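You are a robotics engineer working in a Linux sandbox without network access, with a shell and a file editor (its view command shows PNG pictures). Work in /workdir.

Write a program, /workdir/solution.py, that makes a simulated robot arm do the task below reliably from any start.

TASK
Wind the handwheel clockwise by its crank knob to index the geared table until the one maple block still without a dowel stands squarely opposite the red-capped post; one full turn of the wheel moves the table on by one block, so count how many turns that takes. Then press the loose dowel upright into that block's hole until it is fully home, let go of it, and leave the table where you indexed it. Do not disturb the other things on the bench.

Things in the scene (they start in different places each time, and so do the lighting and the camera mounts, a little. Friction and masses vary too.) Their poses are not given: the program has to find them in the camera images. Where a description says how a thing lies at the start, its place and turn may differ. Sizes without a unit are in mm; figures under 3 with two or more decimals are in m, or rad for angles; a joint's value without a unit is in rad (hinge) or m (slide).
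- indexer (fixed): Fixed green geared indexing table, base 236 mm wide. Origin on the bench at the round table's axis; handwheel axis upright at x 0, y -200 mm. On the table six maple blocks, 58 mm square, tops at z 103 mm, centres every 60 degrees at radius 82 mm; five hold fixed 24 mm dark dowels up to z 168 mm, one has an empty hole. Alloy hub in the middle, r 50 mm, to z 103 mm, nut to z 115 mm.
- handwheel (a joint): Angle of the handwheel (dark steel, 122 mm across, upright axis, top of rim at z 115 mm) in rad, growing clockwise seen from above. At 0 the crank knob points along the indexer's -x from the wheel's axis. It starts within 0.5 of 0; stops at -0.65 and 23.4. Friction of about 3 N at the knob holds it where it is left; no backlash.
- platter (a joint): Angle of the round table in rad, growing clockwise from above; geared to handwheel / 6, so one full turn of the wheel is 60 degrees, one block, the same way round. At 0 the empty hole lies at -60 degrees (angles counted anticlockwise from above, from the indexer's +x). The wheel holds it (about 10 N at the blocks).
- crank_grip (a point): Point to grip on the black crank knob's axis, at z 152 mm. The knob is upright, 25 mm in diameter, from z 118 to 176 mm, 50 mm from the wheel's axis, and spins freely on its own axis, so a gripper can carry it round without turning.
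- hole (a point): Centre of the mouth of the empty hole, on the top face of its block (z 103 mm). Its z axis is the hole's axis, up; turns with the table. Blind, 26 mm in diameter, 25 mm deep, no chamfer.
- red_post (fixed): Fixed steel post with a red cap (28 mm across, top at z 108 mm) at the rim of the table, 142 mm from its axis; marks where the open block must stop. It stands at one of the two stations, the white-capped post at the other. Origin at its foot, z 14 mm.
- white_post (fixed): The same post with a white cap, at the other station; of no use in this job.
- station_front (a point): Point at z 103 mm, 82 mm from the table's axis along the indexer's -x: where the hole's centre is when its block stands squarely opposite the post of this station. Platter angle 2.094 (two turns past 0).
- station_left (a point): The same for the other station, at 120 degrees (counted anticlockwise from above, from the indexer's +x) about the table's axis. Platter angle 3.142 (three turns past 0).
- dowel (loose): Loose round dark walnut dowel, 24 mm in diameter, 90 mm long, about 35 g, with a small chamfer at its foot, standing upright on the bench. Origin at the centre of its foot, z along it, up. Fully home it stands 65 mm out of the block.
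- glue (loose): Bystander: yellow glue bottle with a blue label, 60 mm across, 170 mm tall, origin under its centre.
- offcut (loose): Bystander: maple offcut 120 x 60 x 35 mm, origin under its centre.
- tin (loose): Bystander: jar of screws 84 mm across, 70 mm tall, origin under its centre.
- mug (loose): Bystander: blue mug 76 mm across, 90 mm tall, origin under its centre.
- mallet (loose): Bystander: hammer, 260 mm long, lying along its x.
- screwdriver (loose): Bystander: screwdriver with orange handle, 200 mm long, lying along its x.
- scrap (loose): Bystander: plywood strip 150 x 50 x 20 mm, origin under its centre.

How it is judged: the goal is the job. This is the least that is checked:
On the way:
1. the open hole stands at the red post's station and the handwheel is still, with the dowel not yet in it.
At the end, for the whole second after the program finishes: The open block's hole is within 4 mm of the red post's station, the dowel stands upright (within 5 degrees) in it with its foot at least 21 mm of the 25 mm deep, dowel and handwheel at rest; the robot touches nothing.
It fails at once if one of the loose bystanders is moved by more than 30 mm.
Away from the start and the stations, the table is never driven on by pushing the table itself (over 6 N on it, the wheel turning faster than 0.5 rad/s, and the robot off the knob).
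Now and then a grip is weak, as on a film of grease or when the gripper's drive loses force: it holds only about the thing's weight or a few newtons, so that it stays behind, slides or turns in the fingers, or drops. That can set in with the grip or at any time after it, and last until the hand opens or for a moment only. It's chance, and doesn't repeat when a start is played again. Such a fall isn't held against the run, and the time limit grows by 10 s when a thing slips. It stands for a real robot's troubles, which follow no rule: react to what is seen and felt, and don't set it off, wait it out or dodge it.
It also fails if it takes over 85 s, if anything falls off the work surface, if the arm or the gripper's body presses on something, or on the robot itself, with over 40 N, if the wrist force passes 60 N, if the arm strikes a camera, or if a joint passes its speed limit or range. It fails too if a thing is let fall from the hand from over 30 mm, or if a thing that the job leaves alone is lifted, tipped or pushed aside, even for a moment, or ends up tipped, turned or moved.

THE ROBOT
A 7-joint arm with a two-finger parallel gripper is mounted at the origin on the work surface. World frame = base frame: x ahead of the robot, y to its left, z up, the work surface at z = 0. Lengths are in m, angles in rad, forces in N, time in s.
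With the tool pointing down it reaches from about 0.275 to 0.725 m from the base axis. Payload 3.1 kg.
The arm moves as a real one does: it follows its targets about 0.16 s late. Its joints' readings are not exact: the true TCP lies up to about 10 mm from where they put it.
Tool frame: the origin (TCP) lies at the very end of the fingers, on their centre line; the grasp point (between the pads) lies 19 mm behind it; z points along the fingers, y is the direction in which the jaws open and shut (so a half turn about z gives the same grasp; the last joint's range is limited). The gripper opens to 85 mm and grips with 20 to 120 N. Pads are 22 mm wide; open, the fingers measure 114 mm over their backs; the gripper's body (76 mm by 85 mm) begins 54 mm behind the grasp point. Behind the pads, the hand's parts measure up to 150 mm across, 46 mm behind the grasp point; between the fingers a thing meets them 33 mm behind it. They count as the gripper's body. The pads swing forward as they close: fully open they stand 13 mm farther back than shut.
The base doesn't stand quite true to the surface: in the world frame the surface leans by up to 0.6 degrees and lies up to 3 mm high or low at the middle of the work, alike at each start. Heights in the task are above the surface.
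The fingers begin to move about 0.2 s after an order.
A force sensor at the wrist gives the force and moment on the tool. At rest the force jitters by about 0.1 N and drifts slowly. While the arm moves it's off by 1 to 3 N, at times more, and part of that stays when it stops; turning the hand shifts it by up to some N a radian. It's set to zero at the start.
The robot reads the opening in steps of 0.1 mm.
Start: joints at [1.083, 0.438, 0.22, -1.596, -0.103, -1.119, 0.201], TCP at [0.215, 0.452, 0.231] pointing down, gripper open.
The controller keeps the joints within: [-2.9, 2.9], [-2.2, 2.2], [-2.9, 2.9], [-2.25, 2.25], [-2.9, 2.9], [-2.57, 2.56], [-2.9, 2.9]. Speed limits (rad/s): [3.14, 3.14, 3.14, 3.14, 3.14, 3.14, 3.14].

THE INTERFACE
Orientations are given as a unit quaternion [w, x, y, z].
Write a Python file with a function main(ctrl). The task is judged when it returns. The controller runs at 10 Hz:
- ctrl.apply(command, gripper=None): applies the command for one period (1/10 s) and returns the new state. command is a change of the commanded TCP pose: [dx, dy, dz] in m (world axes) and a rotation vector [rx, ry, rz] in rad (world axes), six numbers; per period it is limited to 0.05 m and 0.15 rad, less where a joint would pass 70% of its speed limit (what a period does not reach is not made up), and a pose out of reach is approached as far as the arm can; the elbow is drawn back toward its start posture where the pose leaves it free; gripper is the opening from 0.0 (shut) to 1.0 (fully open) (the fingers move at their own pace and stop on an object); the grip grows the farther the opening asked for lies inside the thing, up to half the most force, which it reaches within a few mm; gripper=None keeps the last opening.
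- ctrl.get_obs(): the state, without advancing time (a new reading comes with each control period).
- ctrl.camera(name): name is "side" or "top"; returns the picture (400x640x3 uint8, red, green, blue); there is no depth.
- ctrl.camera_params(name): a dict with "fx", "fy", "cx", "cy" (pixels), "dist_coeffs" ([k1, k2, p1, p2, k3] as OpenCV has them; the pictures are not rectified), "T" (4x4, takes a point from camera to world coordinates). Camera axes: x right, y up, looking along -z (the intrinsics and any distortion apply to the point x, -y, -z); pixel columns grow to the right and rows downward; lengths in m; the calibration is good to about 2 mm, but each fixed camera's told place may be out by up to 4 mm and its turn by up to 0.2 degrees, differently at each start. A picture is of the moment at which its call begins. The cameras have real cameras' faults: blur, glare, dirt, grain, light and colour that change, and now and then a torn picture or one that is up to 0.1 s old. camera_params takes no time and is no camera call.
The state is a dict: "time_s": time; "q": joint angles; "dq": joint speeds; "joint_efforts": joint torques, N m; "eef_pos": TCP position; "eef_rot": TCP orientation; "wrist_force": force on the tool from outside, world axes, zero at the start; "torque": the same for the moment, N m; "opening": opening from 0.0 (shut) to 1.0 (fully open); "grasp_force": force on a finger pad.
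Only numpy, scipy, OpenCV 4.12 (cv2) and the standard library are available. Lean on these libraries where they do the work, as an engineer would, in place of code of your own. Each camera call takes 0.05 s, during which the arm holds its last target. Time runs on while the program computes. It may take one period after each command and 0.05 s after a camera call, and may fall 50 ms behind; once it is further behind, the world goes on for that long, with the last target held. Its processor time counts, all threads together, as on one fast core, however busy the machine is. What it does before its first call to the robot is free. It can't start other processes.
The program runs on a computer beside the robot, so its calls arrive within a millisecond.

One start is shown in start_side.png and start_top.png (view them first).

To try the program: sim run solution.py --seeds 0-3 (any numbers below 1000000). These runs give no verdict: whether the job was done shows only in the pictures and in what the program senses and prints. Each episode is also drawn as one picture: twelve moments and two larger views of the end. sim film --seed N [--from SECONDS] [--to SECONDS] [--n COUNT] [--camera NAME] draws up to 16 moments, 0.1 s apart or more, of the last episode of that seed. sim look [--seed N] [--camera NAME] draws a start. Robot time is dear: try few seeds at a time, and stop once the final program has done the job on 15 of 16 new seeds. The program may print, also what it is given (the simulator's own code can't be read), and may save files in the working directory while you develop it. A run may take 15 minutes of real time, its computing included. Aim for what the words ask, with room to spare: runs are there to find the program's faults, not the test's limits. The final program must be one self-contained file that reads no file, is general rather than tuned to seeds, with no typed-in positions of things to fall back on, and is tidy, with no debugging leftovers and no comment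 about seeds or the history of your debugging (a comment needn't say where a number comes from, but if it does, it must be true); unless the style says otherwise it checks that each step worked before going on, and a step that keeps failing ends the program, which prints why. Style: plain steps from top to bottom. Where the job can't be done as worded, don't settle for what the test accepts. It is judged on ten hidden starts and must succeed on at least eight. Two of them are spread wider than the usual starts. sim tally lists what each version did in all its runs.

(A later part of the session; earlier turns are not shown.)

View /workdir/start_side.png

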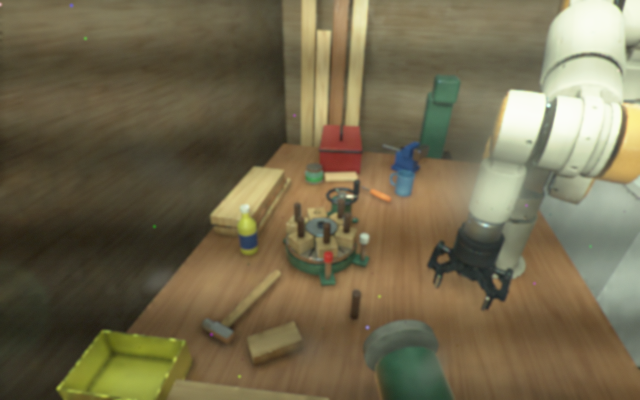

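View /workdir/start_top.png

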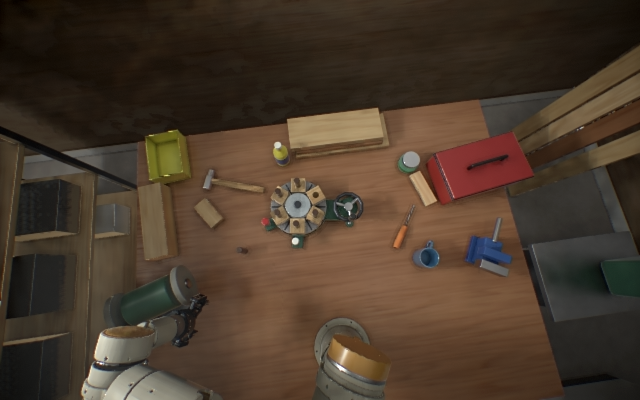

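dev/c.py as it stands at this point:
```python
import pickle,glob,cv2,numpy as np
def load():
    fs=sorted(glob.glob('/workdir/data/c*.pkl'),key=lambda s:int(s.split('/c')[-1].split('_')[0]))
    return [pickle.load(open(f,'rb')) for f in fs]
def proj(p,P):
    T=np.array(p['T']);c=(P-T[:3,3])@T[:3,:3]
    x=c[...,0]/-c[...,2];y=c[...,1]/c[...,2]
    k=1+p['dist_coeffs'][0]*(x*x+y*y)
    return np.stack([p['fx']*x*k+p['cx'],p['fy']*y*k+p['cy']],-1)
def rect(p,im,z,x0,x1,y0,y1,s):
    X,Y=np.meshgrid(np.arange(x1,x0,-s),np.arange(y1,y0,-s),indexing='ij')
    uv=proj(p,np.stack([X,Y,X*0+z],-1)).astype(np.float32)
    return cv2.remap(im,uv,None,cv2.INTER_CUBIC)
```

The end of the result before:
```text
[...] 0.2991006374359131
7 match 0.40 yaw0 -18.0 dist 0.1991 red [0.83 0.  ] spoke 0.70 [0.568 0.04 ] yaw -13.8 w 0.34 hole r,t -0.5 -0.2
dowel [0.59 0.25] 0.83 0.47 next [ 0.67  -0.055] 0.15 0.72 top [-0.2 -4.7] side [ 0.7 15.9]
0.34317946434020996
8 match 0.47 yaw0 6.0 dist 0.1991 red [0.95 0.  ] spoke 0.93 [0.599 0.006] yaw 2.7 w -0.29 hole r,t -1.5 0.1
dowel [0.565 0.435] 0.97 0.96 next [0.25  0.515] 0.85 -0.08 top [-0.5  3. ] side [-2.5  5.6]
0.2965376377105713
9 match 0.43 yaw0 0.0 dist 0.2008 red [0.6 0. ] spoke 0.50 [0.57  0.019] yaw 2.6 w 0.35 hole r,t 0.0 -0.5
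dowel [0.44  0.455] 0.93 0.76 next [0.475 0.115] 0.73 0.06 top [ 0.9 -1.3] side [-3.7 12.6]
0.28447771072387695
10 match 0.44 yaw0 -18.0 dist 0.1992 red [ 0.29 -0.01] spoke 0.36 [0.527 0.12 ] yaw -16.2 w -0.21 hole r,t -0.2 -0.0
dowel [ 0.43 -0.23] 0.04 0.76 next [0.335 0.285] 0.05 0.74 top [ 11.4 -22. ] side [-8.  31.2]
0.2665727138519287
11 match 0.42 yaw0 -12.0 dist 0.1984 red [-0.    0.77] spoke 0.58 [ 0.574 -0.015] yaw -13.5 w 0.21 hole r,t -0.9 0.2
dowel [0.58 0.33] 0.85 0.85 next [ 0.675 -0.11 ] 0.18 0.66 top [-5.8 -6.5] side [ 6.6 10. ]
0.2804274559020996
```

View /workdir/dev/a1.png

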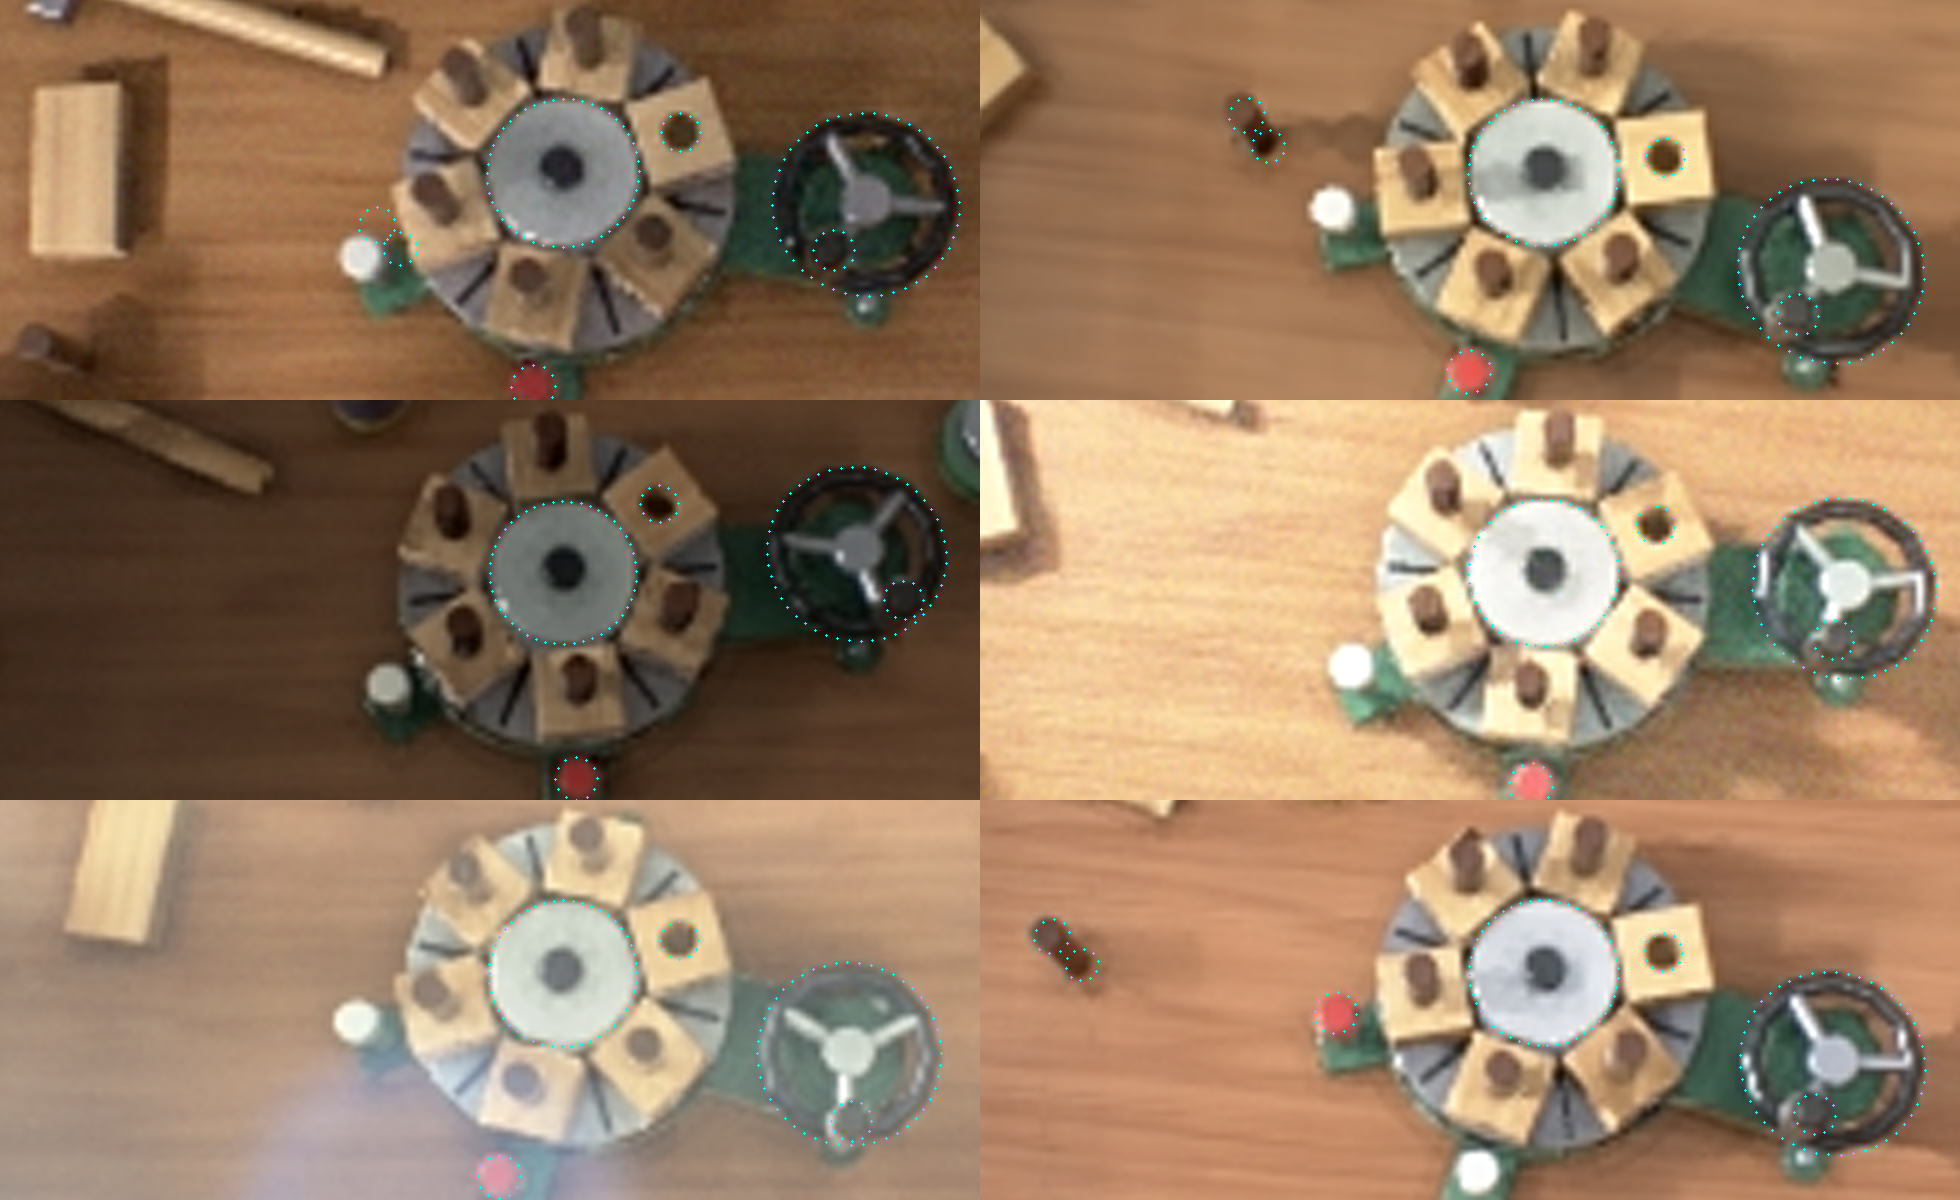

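```bash
cd /workdir; cat > dev/v3.py <<'E'
from c import *
D=load()
P={0:(.463,.294),2:(.368,.38),3:(.564,.36),4:(.594,.273),6:(.47,.435),7:(.59,.245),8:(.565,.438),10:(.335,.28)}
L=[]
for k,p in P.items():
    d=D[k];col=[]
    for n in('top','side'):
        im=np.median(d[n],0).astype(np.uint8);u=proj(d['par'][n],np.array([*p,.045])).astype(int)
        col.append(cv2.resize(im[u[1]-25:u[1]+25,u[0]-20:u[0]+20],None,fx=6,fy=6,interpolation=cv2.INTER_CUBIC))
        print(k,n,im[u[1],u[0]],im[u[1]+5,u[0]-9],im[u[1]-5,u[0]+9])
    L.append(np.vstack(col))
cv2.imwrite('dev/a.png',np.hstack(L)[...,::-1])
E
python3 dev/v3.py
```

View /workdir/dev/a.png

```text
0 top [65 52 48] [160 119  91] [170 127  95]
0 side [76 48 32] [158 112  75] [163 115  77]
2 top [59 38 23] [111  83  58] [116  88  61]
2 side [38 19  5] [83 52 29] [91 60 36]
3 top [53 27 16] [91 62 32] [96 60 32]
3 side [93 62 40] [150 104  68] [161 113  74]
4 top [93 60 37] [142 111  86] [159 124  94]
4 side [64 37 17] [108  73  43] [83 57 31]
6 top [77 48 24] [97 64 42] [88 58 31]
6 side [92 58 38] [121  79  48] [159 112  72]
7 top [69 38 20] [155 112  79] [171 127  90]
7 side [106  73  49] [187 146 100] [137 105  70]
8 top [17  6  0] [54 38 25] [65 45 31]
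8 side [11  5  3] [53 38 25] [49 35 23]
10 top [174 171 182] [191 183 192] [187 170 172]
10 side [70 47 34] [133  92  62] [115  78  52]
```

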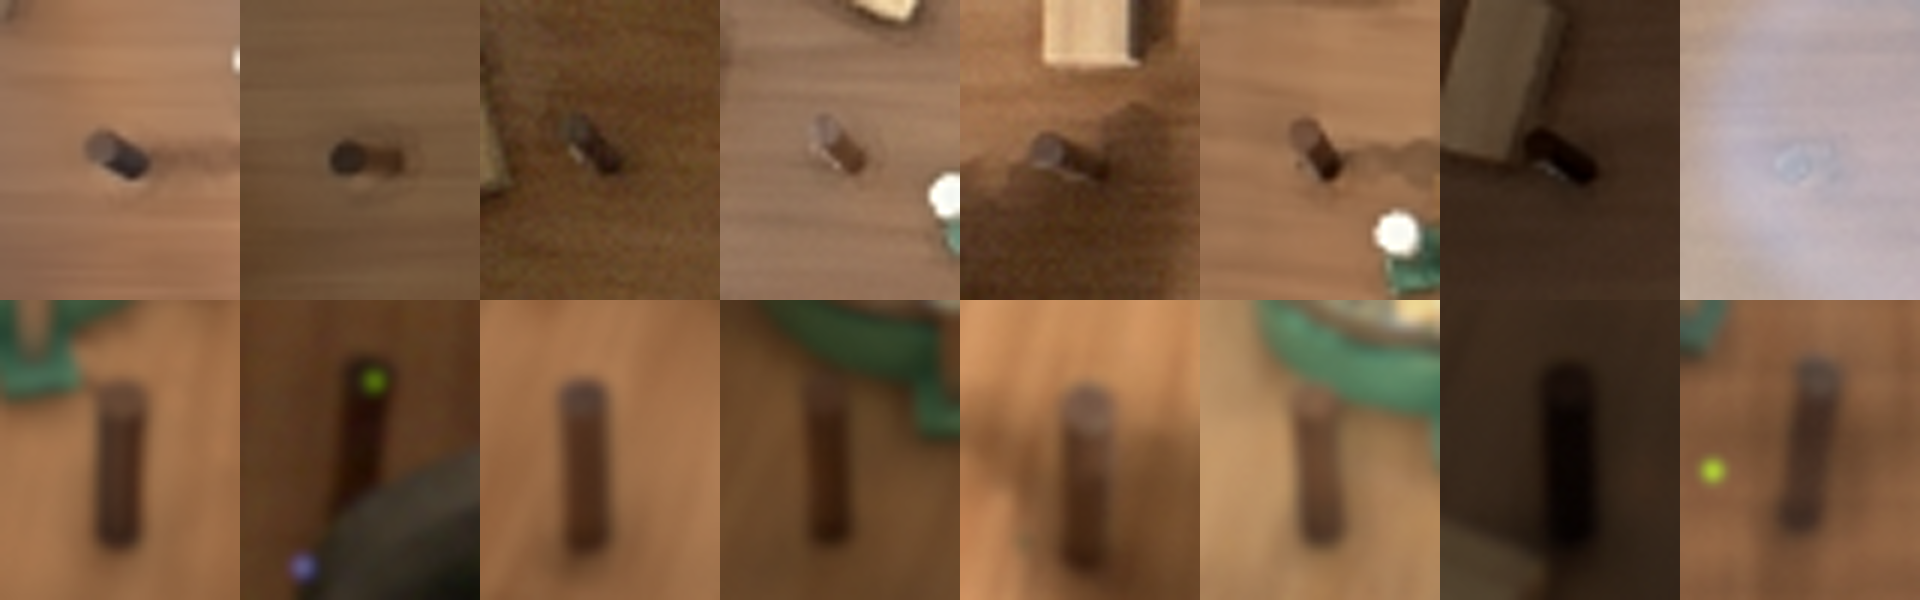

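```bash
cd /workdir; cat > dev/arm.py <<'E'

# ---------------------------------------------------------------- moving

STROKE = 0.085


def tool_down(jaw):
    """The tool pointing down with its jaws opening along the given heading."""
    y = heading(jaw)
    return Rotation.from_matrix(np.column_stack([np.cross(y, -UP), y, -UP]))


class Arm:
    def __init__(self, ctrl):
        self.ctrl = ctrl
        self.obs = ctrl.get_obs()
        self.target = self.position.copy()
        self.target_rot = self.rotation
        self.jaw = bearing(self.rotation.apply([0, 1, 0]))
        self.log=[]

    @property
    def position(self):
        return np.asarray(self.obs["eef_pos"])

    @property
    def rotation(self):
        return Rotation.from_quat(self.obs["eef_rot"], scalar_first=True)

    @property
    def force(self):
        return np.asarray(self.obs["wrist_force"])

    @property
    def width(self):
        return self.obs["opening"] * STROKE

    def step(self, target=None, rot=None, width=None):
        target = self.target if target is None else target
        rot = self.target_rot if rot is None else rot
        command = np.r_[target - self.target, (rot * self.target_rot.inv()).as_rotvec()]
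        self.obs = self.ctrl.apply(command, None if width is None else np.clip(width / STROKE, 0, 1))
        self.target, self.target_rot = np.array(target), rot
        self.log.append((self.target,width,self.obs))

    def wait(self, periods, width=None):
        for _ in range(periods):
            self.step(width=width)

    def move(self, goal, jaw=None, speed=0.3, width=None, settle=3):
        start, jaw0 = self.target, self.jaw
        if jaw is not None:
            neutral = bearing(goal) - np.pi / 2
            self.jaw = neutral + wrap(jaw - neutral, np.pi)
        n = int(np.ceil(15 * max(np.linalg.norm(goal - start) / speed, abs(self.jaw - jaw0) / 1.3))) + 1
        for t in np.arange(1, n + 1) / n:
            s = t * t * (3 - 2 * t)
            self.step(start + s * (goal - start), tool_down(jaw0 + s * (self.jaw - jaw0)), width)
        self.wait(settle)
E
cat > dev/e1m.py <<'E'

def main(ctrl):
    np.set_printoptions(precision=2,suppress=True,linewidth=200)
    top=View(ctrl,'top')
    table,yaw=find_indexer(top); w=wheel_angle(top,table,yaw,0); print()
    arm=Arm(ctrl)
    def show(tag=''):
        o=arm.obs
        print(tag,'%.1f'%o['time_s'],'pos',arm.position*1e3,'err',(arm.position-arm.target)*1e3,'F',arm.force,'M',np.round(o['torque'],2),'w %.1f g %.1f'%(arm.width*1e3,o['grasp_force']))
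    arm.move(at_height(arm.target,.25))
    for k,a0 in enumerate((np.pi,2*np.pi/3,-2*np.pi/3)):
        a=yaw+a0-w/6
        peg=table+BLOCK_RADIUS*heading(a)
        arm.move(at_height(peg,.22),a,width=.06);show('above')
        if k==0:
            for i in range(4): arm.wait(1);show()
            print(arm.obs['q'],(arm.rotation*arm.target_rot.inv()).as_rotvec()*1e3)
        arm.move(at_height(peg,.135),speed=.12);arm.wait(2);show('down')
        f0=arm.force;wd=.06
        while wd>.02:
            wd-=.001;arm.step(width=wd)
            if k==0 and (wd>.054 or np.linalg.norm(arm.force-f0)>.5): show('%.1f'%(wd*1e3))
            if np.linalg.norm(arm.force-f0)>3:break
        print('contact w %.1f'%(arm.width*1e3),'dir',(arm.force-f0)@heading(a),'a',np.degrees(a))
        for i in range(4): arm.wait(1); k==0 and show('hold')
        arm.wait(5,width=.06)
        arm.move(at_height(peg,.21))
    arm.wait(8,width=0);show('shut')
    arm.move(at_height(table,.135));arm.wait(2);f0=arm.force
    while arm.force[2]-f0[2]<10:
        arm.step(arm.target-.0005*UP)
        if arm.force[2]-f0[2]>.5: show('z')
    for i in range(5): arm.wait(1);show()
    arm.move(at_height(table,.25))
E
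cat dev/vis.py dev/arm.py dev/e1m.py > dev/e1.py; sim run dev/e1.py --seeds 0-2
```

```text
seed 0: ran (34.72 s, 0.07 s of it while the program computed)
  peaks (forces smoothed over 0.04 s; joint_speed as a share of its limit): {'wrist_N': 18.44, 'joint_speed': 0.37}
  printed:
    match 0.41 yaw0 -6.0 dist 0.2000 spoke 0.68 
    above 3.6 pos [496.28  72.57 220.42] err [0.43 0.3  0.42] F [-2.16  0.09 -0.17] M [-0.01  0.05 -0.  ] w 60.0 g 0.0
     3.7 pos [496.64  72.59 220.35] err [0.79 0.32 0.35] F [-2.13  0.11 -0.08] M [-0.01  0.08  0.  ] w 60.0 g 0.0
     3.8 pos [497.09  72.49 220.33] err [1.24 0.22 0.33] F [-1.7   0.11 -0.03] M [-0.01  0.06  0.02] w 60.0 g 0.0
     3.9 pos [497.48  72.4  220.26] err [1.63 0.13 0.26] F [-1.93  0.03 -0.32] M [-0.    0.06 -0.  ] w 60.0 g 0.0
     4.0 pos [497.83  72.37 220.2 ] err [1.98 0.1  0.2 ] F [-2.23  0.23  0.07] M [0.   0.05 0.  ] w 60.0 g 0.0
    [ 0.15  0.47  0.15 -1.58 -0.08 -1.09 -1.18] [ 0.78 -2.68  0.62]
    down 5.7 pos [496.51  71.19 135.37] err [ 0.66 -1.08  0.37] F [-1.88 -0.25  0.05] M [-0.04  0.06  0.01] w 60.0 g 0.0
    59.0 5.8 pos [496.44  72.21 135.15] err [ 0.59 -0.06  0.15] F [-1.77 -0.03  0.15] M [-0.02  0.06  0.  ] w 60.0 g 0.0
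    58.0 5.9 pos [496.34  72.91 134.96] err [ 0.49  0.64 -0.04] F [-1.64 -0.08  0.18] M [0.   0.05 0.  ] w 60.0 g 0.0
    57.0 6.0 pos [496.24  73.35 134.82] err [ 0.39  1.08 -0.18] F [-1.91  0.15  0.14] M [-0.02  0.05  0.01] w 59.0 g 0.0
    56.0 6.1 pos [496.23  73.2  134.68] err [ 0.38  0.93 -0.32] F [-1.97  0.15 -0.02] M [-0.    0.07  0.02] w 58.0 g 0.0
    55.0 6.2 pos [496.28  72.54 134.6 ] err [ 0.43  0.27 -0.4 ] F [-1.96 -0.4   0.15] M [-0.02  0.04  0.01] w 57.0 g 0.0
    39.0 7.8 pos [496.84  71.99 135.12] err [ 0.99 -0.28  0.12] F [-1.81  0.29  0.01] M [-0.01  0.04 -0.01] w 41.0 g 0.0
    38.0 7.9 pos [496.81  71.96 135.12] err [ 0.96 -0.31  0.12] F [-1.94  0.34  0.03] M [-0.02  0.04  0.01] w 40.0 g 0.0
    35.0 8.2 pos [497.11  71.97 135.25] err [ 1.26 -0.3   0.25] F [-0.73 -0.33 -0.19] M [-0.09 -0.17 -0.  ] w 37.1 g 0.6
    34.0 8.3 pos [497.57  71.92 135.39] err [ 1.72 -0.35  0.39] F [ 1.58 -0.93 -1.19] M [-0.23 -0.63 -0.03] w 36.0 g 1.8
    contact w 36.0 dir -3.5018294597502324 a 175.81447814087528
    hold 8.4 pos [498.    71.91 135.46] err [ 2.15 -0.36  0.46] F [ 4.53 -1.59 -2.44] M [-0.33 -1.23 -0.03] w 35.1 g 3.3
    hold 8.5 pos [498.5   71.86 135.55] err [ 2.65 -0.41  0.55] F [ 5.51 -1.69 -3.2 ] M [-0.37 -1.4  -0.04] w 34.1 g 3.9
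    hold 8.6 pos [498.52  71.84 135.55] err [ 2.67 -0.43  0.55] F [ 5.14 -1.95 -3.3 ] M [-0.36 -1.31 -0.04] w 34.1 g 3.7
    hold 8.7 pos [498.51  71.86 135.55] err [ 2.66 -0.41  0.55] F [ 5.06 -1.87 -3.25] M [-0.38 -1.25 -0.03] w 34.1 g 3.5
    above 11.7 pos [543.36 140.8  221.56] err [1.44 0.7  1.56] F [ 3.1  -2.21  0.22] M [-0.09 -0.11 -0.03] w 60.0 g 0.0
    down 13.4 pos [542.35 139.61 134.03] err [ 0.43 -0.49 -0.97] F [ 3.13 -1.65  0.04] M [-0.07 -0.11 -0.01] w 60.0 g 0.0
    contact w 25.1 dir 2.8796148532629458 a 115.81447814087525
    above 20.5 pos [533.39  -1.23 221.15] err [1.83 0.31 1.15] F [ 4.2  -6.99  0.27] M [-0.25 -0.18 -0.08] w 60.0 g 0.0
    down 22.2 pos [531.91  -1.93 133.95] err [ 0.35 -0.39 -1.05] F [ 4.2  -7.14  0.06] M [-0.25 -0.16 -0.06] w 60.0 g 0.0
    contact w 35.0 dir -4.220707399774966 a -124.18552185912472
    shut 27.4 pos [532.67  -1.43 210.28] err [1.11 0.11 0.28] F [ 4.16 -7.07 -0.04] M [-0.27 -0.16 -0.07] w 0.0 g 0.0
    z 29.4 pos [579.53  66.14 132.5 ] err [ 1.9  -0.15  1.5 ] F [ 4.1  -7.26  0.54] M [-0.26 -0.16 -0.06] w 0.0 g 0.0
    z 31.7 pos [578.46  66.12 120.69] err [ 0.83 -0.17  1.19] F [ 2.73 -6.35  4.77] M [-0.13  0.15 -0.07] w 0.0 g 2.3
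    z 31.8 pos [578.49  66.13 120.66] err [ 0.86 -0.16  1.66] F [ 0.89 -5.52 11.5 ] M [ 0.07  0.58 -0.08] w 0.0 g 5.7
     31.9 pos [578.49  66.13 120.61] err [ 0.86 -0.16  1.61] F [-0.69 -4.88 15.66] M [ 0.18  0.89 -0.09] w 0.0 g 7.8
     32.0 pos [578.5   66.12 120.61] err [ 0.86 -0.16  1.61] F [-1.18 -4.84 17.18] M [ 0.22  0.99 -0.08] w 0.0 g 8.5
     32.1 pos [578.49  66.1  120.63] err [ 0.85 -0.19  1.63] F [-1.36 -4.66 17.42] M [ 0.2   1.04 -0.08] w 0.0 g 8.6
     32.2 pos [578.49  66.11 120.61] err [ 0.86 -0.18  1.61] F [-1.2  -4.79 17.55] M [ 0.22  1.04 -0.08] w 0.0 g 8.7
     32.3 pos [578.49  66.13 120.61] err [ 0.86 -0.15  1.61] F [-1.24 -4.81 17.58] M [ 0.22  1.05 -0.06] w 0.0 g 8.7
seed 1: ran (36.49 s, 0.14 s of it while the program computed)
  peaks (forces smoothed over 0.04 s; joint_speed as a share of its limit): {'wrist_N': 21.6, 'joint_speed': 0.33}
  printed:
    match 0.35 yaw0 6.0 dist 0.1991 spoke 0.38 
    above 4.4 pos [539.98 -21.   218.73] err [ 2.05  0.31 -1.27] F [-4.93  4.36  0.42] M [ 0.01 -0.03 -0.11] w 60.0 g 0.0
     4.5 pos [538.9  -21.15 218.48] err [ 0.97  0.16 -1.52] F [-5.37  4.6   0.05] M [-0.    0.01 -0.1 ] w 60.0 g 0.0
     4.6 pos [538.15 -21.49 219.29] err [ 0.22 -0.18 -0.71] F [-5.28  4.09  0.06] M [-0.01  0.02 -0.1 ] w 60.0 g 0.0
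     4.7 pos [537.78 -21.58 219.91] err [-0.15 -0.27 -0.09] F [-5.15  3.98 -0.08] M [ 0.    0.01 -0.11] w 60.0 g 0.0
     4.8 pos [537.8  -21.63 220.04] err [-0.13 -0.33  0.04] F [-5.45  4.26  0.26] M [ 0.02  0.02 -0.1 ] w 60.0 g 0.0
    [ 0.09  0.62 -0.05 -1.35  0.03 -1.17  1.52] [-0.35  4.24 -0.41]
    down 6.5 pos [537.51 -21.66 132.46] err [-0.42 -0.35 -2.54] F [-5.41  4.22 -0.51] M [-0.01  0.01 -0.11] w 60.0 g 0.0
    59.0 6.6 pos [538.07 -21.71 133.54] err [ 0.14 -0.41 -1.46] F [-5.29  4.31 -0.04] M [-0.    0.   -0.09] w 60.0 g 0.0
    58.0 6.7 pos [538.49 -21.72 134.44] err [ 0.56 -0.41 -0.56] F [-5.43  4.12  0.57] M [-0.    0.   -0.09] w 60.0 g 0.0
    57.0 6.8 pos [538.56 -21.69 134.79] err [ 0.63 -0.38 -0.21] F [-5.18  4.29 -0.07] M [ 0.01  0.03 -0.1 ] w 59.0 g 0.0
    56.0 6.9 pos [538.62 -21.69 134.93] err [ 0.69 -0.38 -0.07] F [-5.3   4.19  0.06] M [-0.01  0.   -0.09] w 58.0 g 0.0
    55.0 7.0 pos [538.66 -21.68 135.03] err [ 0.73 -0.37  0.03] F [-5.22  4.4  -0.05] M [ 0.    0.02 -0.11] w 57.0 g 0.0
    54.0 7.1 pos [538.68 -21.67 135.07] err [ 0.75 -0.37  0.07] F [-5.17  4.32  0.06] M [ 0.    0.01 -0.11] w 56.0 g 0.0
    53.0 7.2 pos [538.67 -21.67 135.11] err [ 0.74 -0.36  0.11] F [-5.44  4.35  0.18] M [ 0.    0.01 -0.12] w 55.0 g 0.0
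    52.0 7.3 pos [538.69 -21.69 135.13] err [ 0.76 -0.38  0.13] F [-5.17  4.21  0.06] M [-0.    0.   -0.09] w 54.0 g 0.0
    51.0 7.4 pos [538.69 -21.67 135.13] err [ 0.76 -0.36  0.13] F [-5.27  4.24  0.05] M [ 0.01 -0.01 -0.1 ] w 53.0 g 0.0
    50.0 7.5 pos [538.7  -21.69 135.14] err [ 0.77 -0.38  0.14] F [-5.21  4.29 -0.01] M [ 0.    0.01 -0.11] w 52.0 g 0.0
    49.0 7.6 pos [538.69 -21.67 135.13] err [ 0.76 -0.36  0.13] F [-5.29  4.24  0.03] M [ 0.01  0.01 -0.11] w 51.0 g 0.0
    47.0 7.8 pos [538.71 -21.67 135.13] err [ 0.78 -0.36  0.13] F [-5.3   4.19  0.02] M [-0.    0.01 -0.1 ] w 49.0 g 0.0
    46.0 7.9 pos [538.69 -21.68 135.13] err [ 0.76 -0.38  0.13] F [-5.19  4.22  0.03] M [-0.01  0.01 -0.1 ] w 48.0 g 0.0
    45.0 8.0 pos [538.7  -21.68 135.15] err [ 0.77 -0.37  0.15] F [-5.11  4.36  0.22] M [-0.    0.04 -0.09] w 47.0 g 0.0
    44.0 8.1 pos [538.69 -21.68 135.13] err [ 0.76 -0.37  0.13] F [-5.24  4.23  0.18] M [ 0.01  0.01 -0.11] w 46.0 g 0.0
    43.0 8.2 pos [538.7  -21.69 135.14] err [ 0.77 -0.38  0.14] F [-5.29  4.45  0.02] M [-0.    0.02 -0.11] w 45.0 g 0.0
    42.0 8.3 pos [538.71 -21.68 135.16] err [ 0.78 -0.37  0.16] F [-5.26  4.39  0.17] M [ 0.01  0.04 -0.1 ] w 44.0 g 0.0
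    41.0 8.4 pos [538.7  -21.68 135.14] err [ 0.77 -0.37  0.14] F [-5.15  4.21  0.08] M [-0.01  0.02 -0.11] w 43.0 g 0.0
    40.0 8.5 pos [538.97 -21.65 135.21] err [ 1.04 -0.34  0.21] F [-4.45  4.34 -0.02] M [-0.02 -0.12 -0.11] w 42.0 g 0.3
    39.0 8.6 pos [539.41 -21.58 135.33] err [ 1.48 -0.27  0.33] F [-3.29  4.15  0.03] M [-0.05 -0.38 -0.11] w 41.0 g 0.9
    38.0 8.7 pos [539.87 -21.59 135.46] err [ 1.94 -0.28  0.46] F [-1.38  4.02  0.01] M [-0.05 -0.8  -0.11] w 40.1 g 2.0
    contact w 40.1 dir -4.002118101414016 a 184.92888131279955
    hold 8.8 pos [540.33 -21.54 135.57] err [ 2.4  -0.24  0.57] F [ 0.98  4.24 -0.27] M [-0.02 -1.27 -0.11] w 39.0 g 3.1
    hold 8.9 pos [540.83 -21.52 135.68] err [ 2.9  -0.22  0.68] F [ 2.31  3.76 -0.68] M [-0.04 -1.53 -0.1 ] w 38.1 g 3.8
    hold 9.0 pos [540.81 -21.51 135.69] err [ 2.88 -0.2   0.69] F [ 2.49  3.99 -1.1 ] M [-0.06 -1.56 -0.1 ] w 38.1 g 3.9
    hold 9.1 pos [540.83 -21.5  135.72] err [ 2.9  -0.19  0.72] F [ 2.61  3.82 -1.32] M [-0.07 -1.58 -0.1 ] w 38.1 g 4.0
    above 13.3 pos [574.01  51.16 221.09] err [ 1.33 -1.81  1.09] F [-1.39 -0.22 -0.01] M [-0.    0.01 -0.01] w 60.0 g 0.0
    down 15.0 pos [572.72  52.21 134.84] err [ 0.04 -0.76 -0.16] F [-1.46 -0.68  0.29] M [-0.01 -0.03 -0.01] w 60.0 g 0.0
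    contact w 35.0 dir -3.7203628168658462 a 124.92888131279953
    above 21.1 pos [586.89 -88.36 222.06] err [2.01 0.17 2.06] F [-4.78  0.58 -0.08] M [-0.01 -0.   -0.06] w 60.0 g 0.0
    down 22.8 pos [585.27 -88.83 134.03] err [ 0.39 -0.3  -0.97] F [-4.78  0.73  0.15] M [-0.02 -0.01 -0.03] w 60.0 g 0.0
    contact w 24.0 dir -3.2502477711166873 a -115.07111868720045
    shut 29.1 pos [585.84 -88.55 210.26] err [ 0.96 -0.01  0.26] F [-4.68  0.64 -0.12] M [-0.01  0.01 -0.05] w 0.0 g 0.0
    z 33.4 pos [620.4  -14.54 120.72] err [ 0.77 -0.28  1.22] F [-6.43  1.17  5.37] M [ 0.1   0.34 -0.04] w 0.0 g 2.6
    z 33.5 pos [620.4  -14.54 120.69] err [ 0.77 -0.27  1.69] F [-8.01  1.87 10.39] M [ 0.25  0.67 -0.06] w 0.0 g 5.1
    z 33.6 pos [620.42 -14.57 120.64] err [ 0.79 -0.31  2.14] F [-9.68  2.81 14.95] M [ 0.41  1.01 -0.06] w 0.0 g 7.4
     33.7 pos [620.43 -14.6  120.65] err [ 0.8  -0.34  2.15] F [-10.83   3.35  18.94] M [ 0.55  1.29 -0.06] w 0.0 g 9.4
     33.8 pos [620.41 -14.54 120.63] err [ 0.78 -0.28  2.13] F [-11.2    3.46  20.13] M [ 0.56  1.41 -0.06] w 0.0 g 10.0
     33.9 pos [620.42 -14.55 120.62] err [ 0.79 -0.29  2.12] F [-11.42   3.4   20.41] M [ 0.59  1.42 -0.05] w 0.0 g 10.1
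     34.0 pos [620.45 -14.59 120.63] err [ 0.82 -0.33  2.13] F [-11.39   3.37  20.58] M [ 0.59  1.43 -0.07] w 0.0 g 10.2
     34.1 pos [620.41 -14.59 120.61] err [ 0.79 -0.33  2.11] F [-11.58   3.39  20.6 ] M [ 0.6   1.43 -0.07] w 0.0 g 10.2
seed 2: ran (34.95 s, 0.1 s of it while the program computed)
  peaks (forces smoothed over 0.04 s; joint_speed as a share of its limit): {'wrist_N': 19.67, 'joint_speed': 0.36}
  printed:
    match 0.42 yaw0 -18.0 dist 0.1982 spoke 0.70 
    above 3.5 pos [468.61  77.14 220.41] err [0.55 0.33 0.41] F [0.43 0.05 0.17] M [-0.02 -0.01  0.01] w 60.0 g 0.0
     3.6 pos [469.06  77.2  220.3 ] err [1.01 0.39 0.3 ] F [ 0.21 -0.2   0.03] M [-0.02 -0.01  0.01] w 60.0 g 0.0
     3.8 pos [469.55  77.13 220.2 ] err [1.49 0.32 0.2 ] F [0.01 0.11 0.18] M [-0.02 -0.02  0.01] w 60.0 g 0.0
     3.9 pos [470.06  77.09 220.13] err [2.01 0.28 0.13] F [0.   0.15 0.46] M [-0.02 -0.01  0.02] w 60.0 g 0.0
     4.0 pos [470.18  76.98 219.87] err [ 2.12  0.17 -0.13] F [0.57 0.27 0.44] M [-0.01 -0.03  0.01] w 60.0 g 0.0
    [ 0.2   0.43  0.1  -1.65 -0.05 -1.06 -0.96] [ 0.32 -2.13  0.53]
    down 5.7 pos [468.67  75.77 135.25] err [ 0.61 -1.03  0.25] F [ 0.07  0.07 -0.17] M [-0.03 -0.02  0.  ] w 60.0 g 0.0
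    59.0 5.8 pos [468.51  76.97 134.95] err [ 0.45  0.16 -0.05] F [ 0.38 -0.15  0.05] M [-0.01 -0.02 -0.  ] w 60.0 g 0.0
    58.0 5.8 pos [468.5   77.22 134.78] err [ 0.45  0.41 -0.22] F [ 0.05 -0.23  0.05] M [-0.   -0.02  0.01] w 60.0 g 0.0
    57.0 6.0 pos [468.47  76.76 134.59] err [ 0.42 -0.05 -0.41] F [-0.04  0.09  0.01] M [-0.01 -0.02 -0.01] w 59.0 g 0.0
    56.0 6.0 pos [468.44  76.54 134.41] err [ 0.38 -0.26 -0.59] F [-0.15  0.15  0.23] M [-0.05 -0.02  0.01] w 58.0 g 0.0
    55.0 6.2 pos [468.42  76.41 134.27] err [ 0.36 -0.4  -0.73] F [0.16 0.3  0.03] M [-0.01 -0.01 -0.  ] w 57.0 g 0.0
    31.0 8.6 pos [469.07  76.41 135.2 ] err [ 1.01 -0.39  0.2 ] F [ 0.8  -0.28 -0.24] M [-0.09 -0.13  0.  ] w 33.0 g 0.3
    30.0 8.7 pos [469.46  76.31 135.29] err [ 1.41 -0.5   0.29] F [ 2.83 -1.66 -1.2 ] M [-0.39 -0.52 -0.01] w 32.0 g 1.5
    contact w 32.0 dir -3.1336944547595724 a 163.53961935178913
    hold 8.8 pos [469.91  76.21 135.4 ] err [ 1.85 -0.6   0.4 ] F [ 4.43 -2.86 -2.36] M [-0.62 -0.85 -0.03] w 31.1 g 2.5
    hold 8.8 pos [470.34  76.09 135.48] err [ 2.29 -0.72  0.48] F [ 7.78 -3.57 -3.56] M [-0.74 -1.46 -0.03] w 30.1 g 4.2
    hold 8.9 pos [470.35  76.06 135.47] err [ 2.29 -0.74  0.47] F [ 7.52 -3.21 -3.63] M [-0.65 -1.43 -0.03] w 30.1 g 4.0
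    hold 9.1 pos [470.36  76.03 135.48] err [ 2.31 -0.77  0.48] F [ 7.62 -3.22 -3.32] M [-0.64 -1.41 -0.04] w 30.1 g 4.0
    above 12.1 pos [528.72 134.34 221.25] err [1.22 1.05 1.25] F [-0.6  -1.11  0.15] M [-0.02 -0.02 -0.02] w 60.0 g 0.0
    down 13.8 pos [527.83 132.84 133.95] err [ 0.34 -0.46 -1.05] F [-0.71 -0.85 -0.08] M [-0.   -0.03 -0.02] w 60.0 g 0.0
    contact w 27.0 dir 3.3586966622054617 a 103.5396193517891
    above 20.6 pos [487.56  -2.94 220.44] err [ 0.31 -0.02  0.44] F [-2.13  0.3  -0.06] M [-0.01 -0.03 -0.01] w 60.0 g 0.0
    down 22.4 pos [487.6   -3.3  134.09] err [ 0.34 -0.38 -0.91] F [-1.94 -0.37  0.07] M [-0.01 -0.02  0.  ] w 60.0 g 0.0
    contact w 34.1 dir -3.2111992708739185 a -136.4603806482109
    shut 27.6 pos [488.31  -2.86 210.24] err [1.06 0.06 0.24] F [-2.23 -0.59 -0.04] M [-0.02 -0.02 -0.02] w 0.0 g 0.0
    z 31.9 pos [547.55  53.41 120.61] err [ 0.85 -0.16  1.11] F [-3.19  0.24  4.97] M [ 0.12  0.17 -0.01] w -0.0 g 2.6
    z 32.0 pos [547.57  53.44 120.56] err [ 0.87 -0.13  1.56] F [-5.31  0.87 11.53] M [ 0.22  0.66 -0.02] w 0.0 g 5.8
     32.1 pos [547.55  53.43 120.51] err [ 0.85 -0.15  1.51] F [-6.82  1.48 16.49] M [ 0.35  1.   -0.02] w 0.0 g 8.2
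     32.2 pos [547.57  53.42 120.52] err [ 0.88 -0.15  1.52] F [-7.42  1.59 17.97] M [ 0.4   1.13 -0.02] w 0.0 g 9.0
     32.4 pos [547.58  53.43 120.51] err [ 0.89 -0.14  1.51] F [-7.63  1.74 18.49] M [ 0.43  1.18 -0.02] w 0.0 g 9.2
     32.5 pos [547.58  53.43 120.51] err [ 0.88 -0.15  1.51] F [-7.53  1.95 18.72] M [ 0.43  1.17 -0.02] w 0.0 g 9.3
     32.5 pos [547.58  53.42 120.55] err [ 0.89 -0.15  1.55] F [-7.63  2.15 18.84] M [ 0.45  1.19 -0.01] w 0.0 g 9.4
seed 0 drawn, picture: /workdir/pics/film_15_0.png
seed 1 drawn, picture: /workdir/pics/film_15_1.png
seed 2 drawn, picture: /workdir/pics/film_15_2.png
3 run
```

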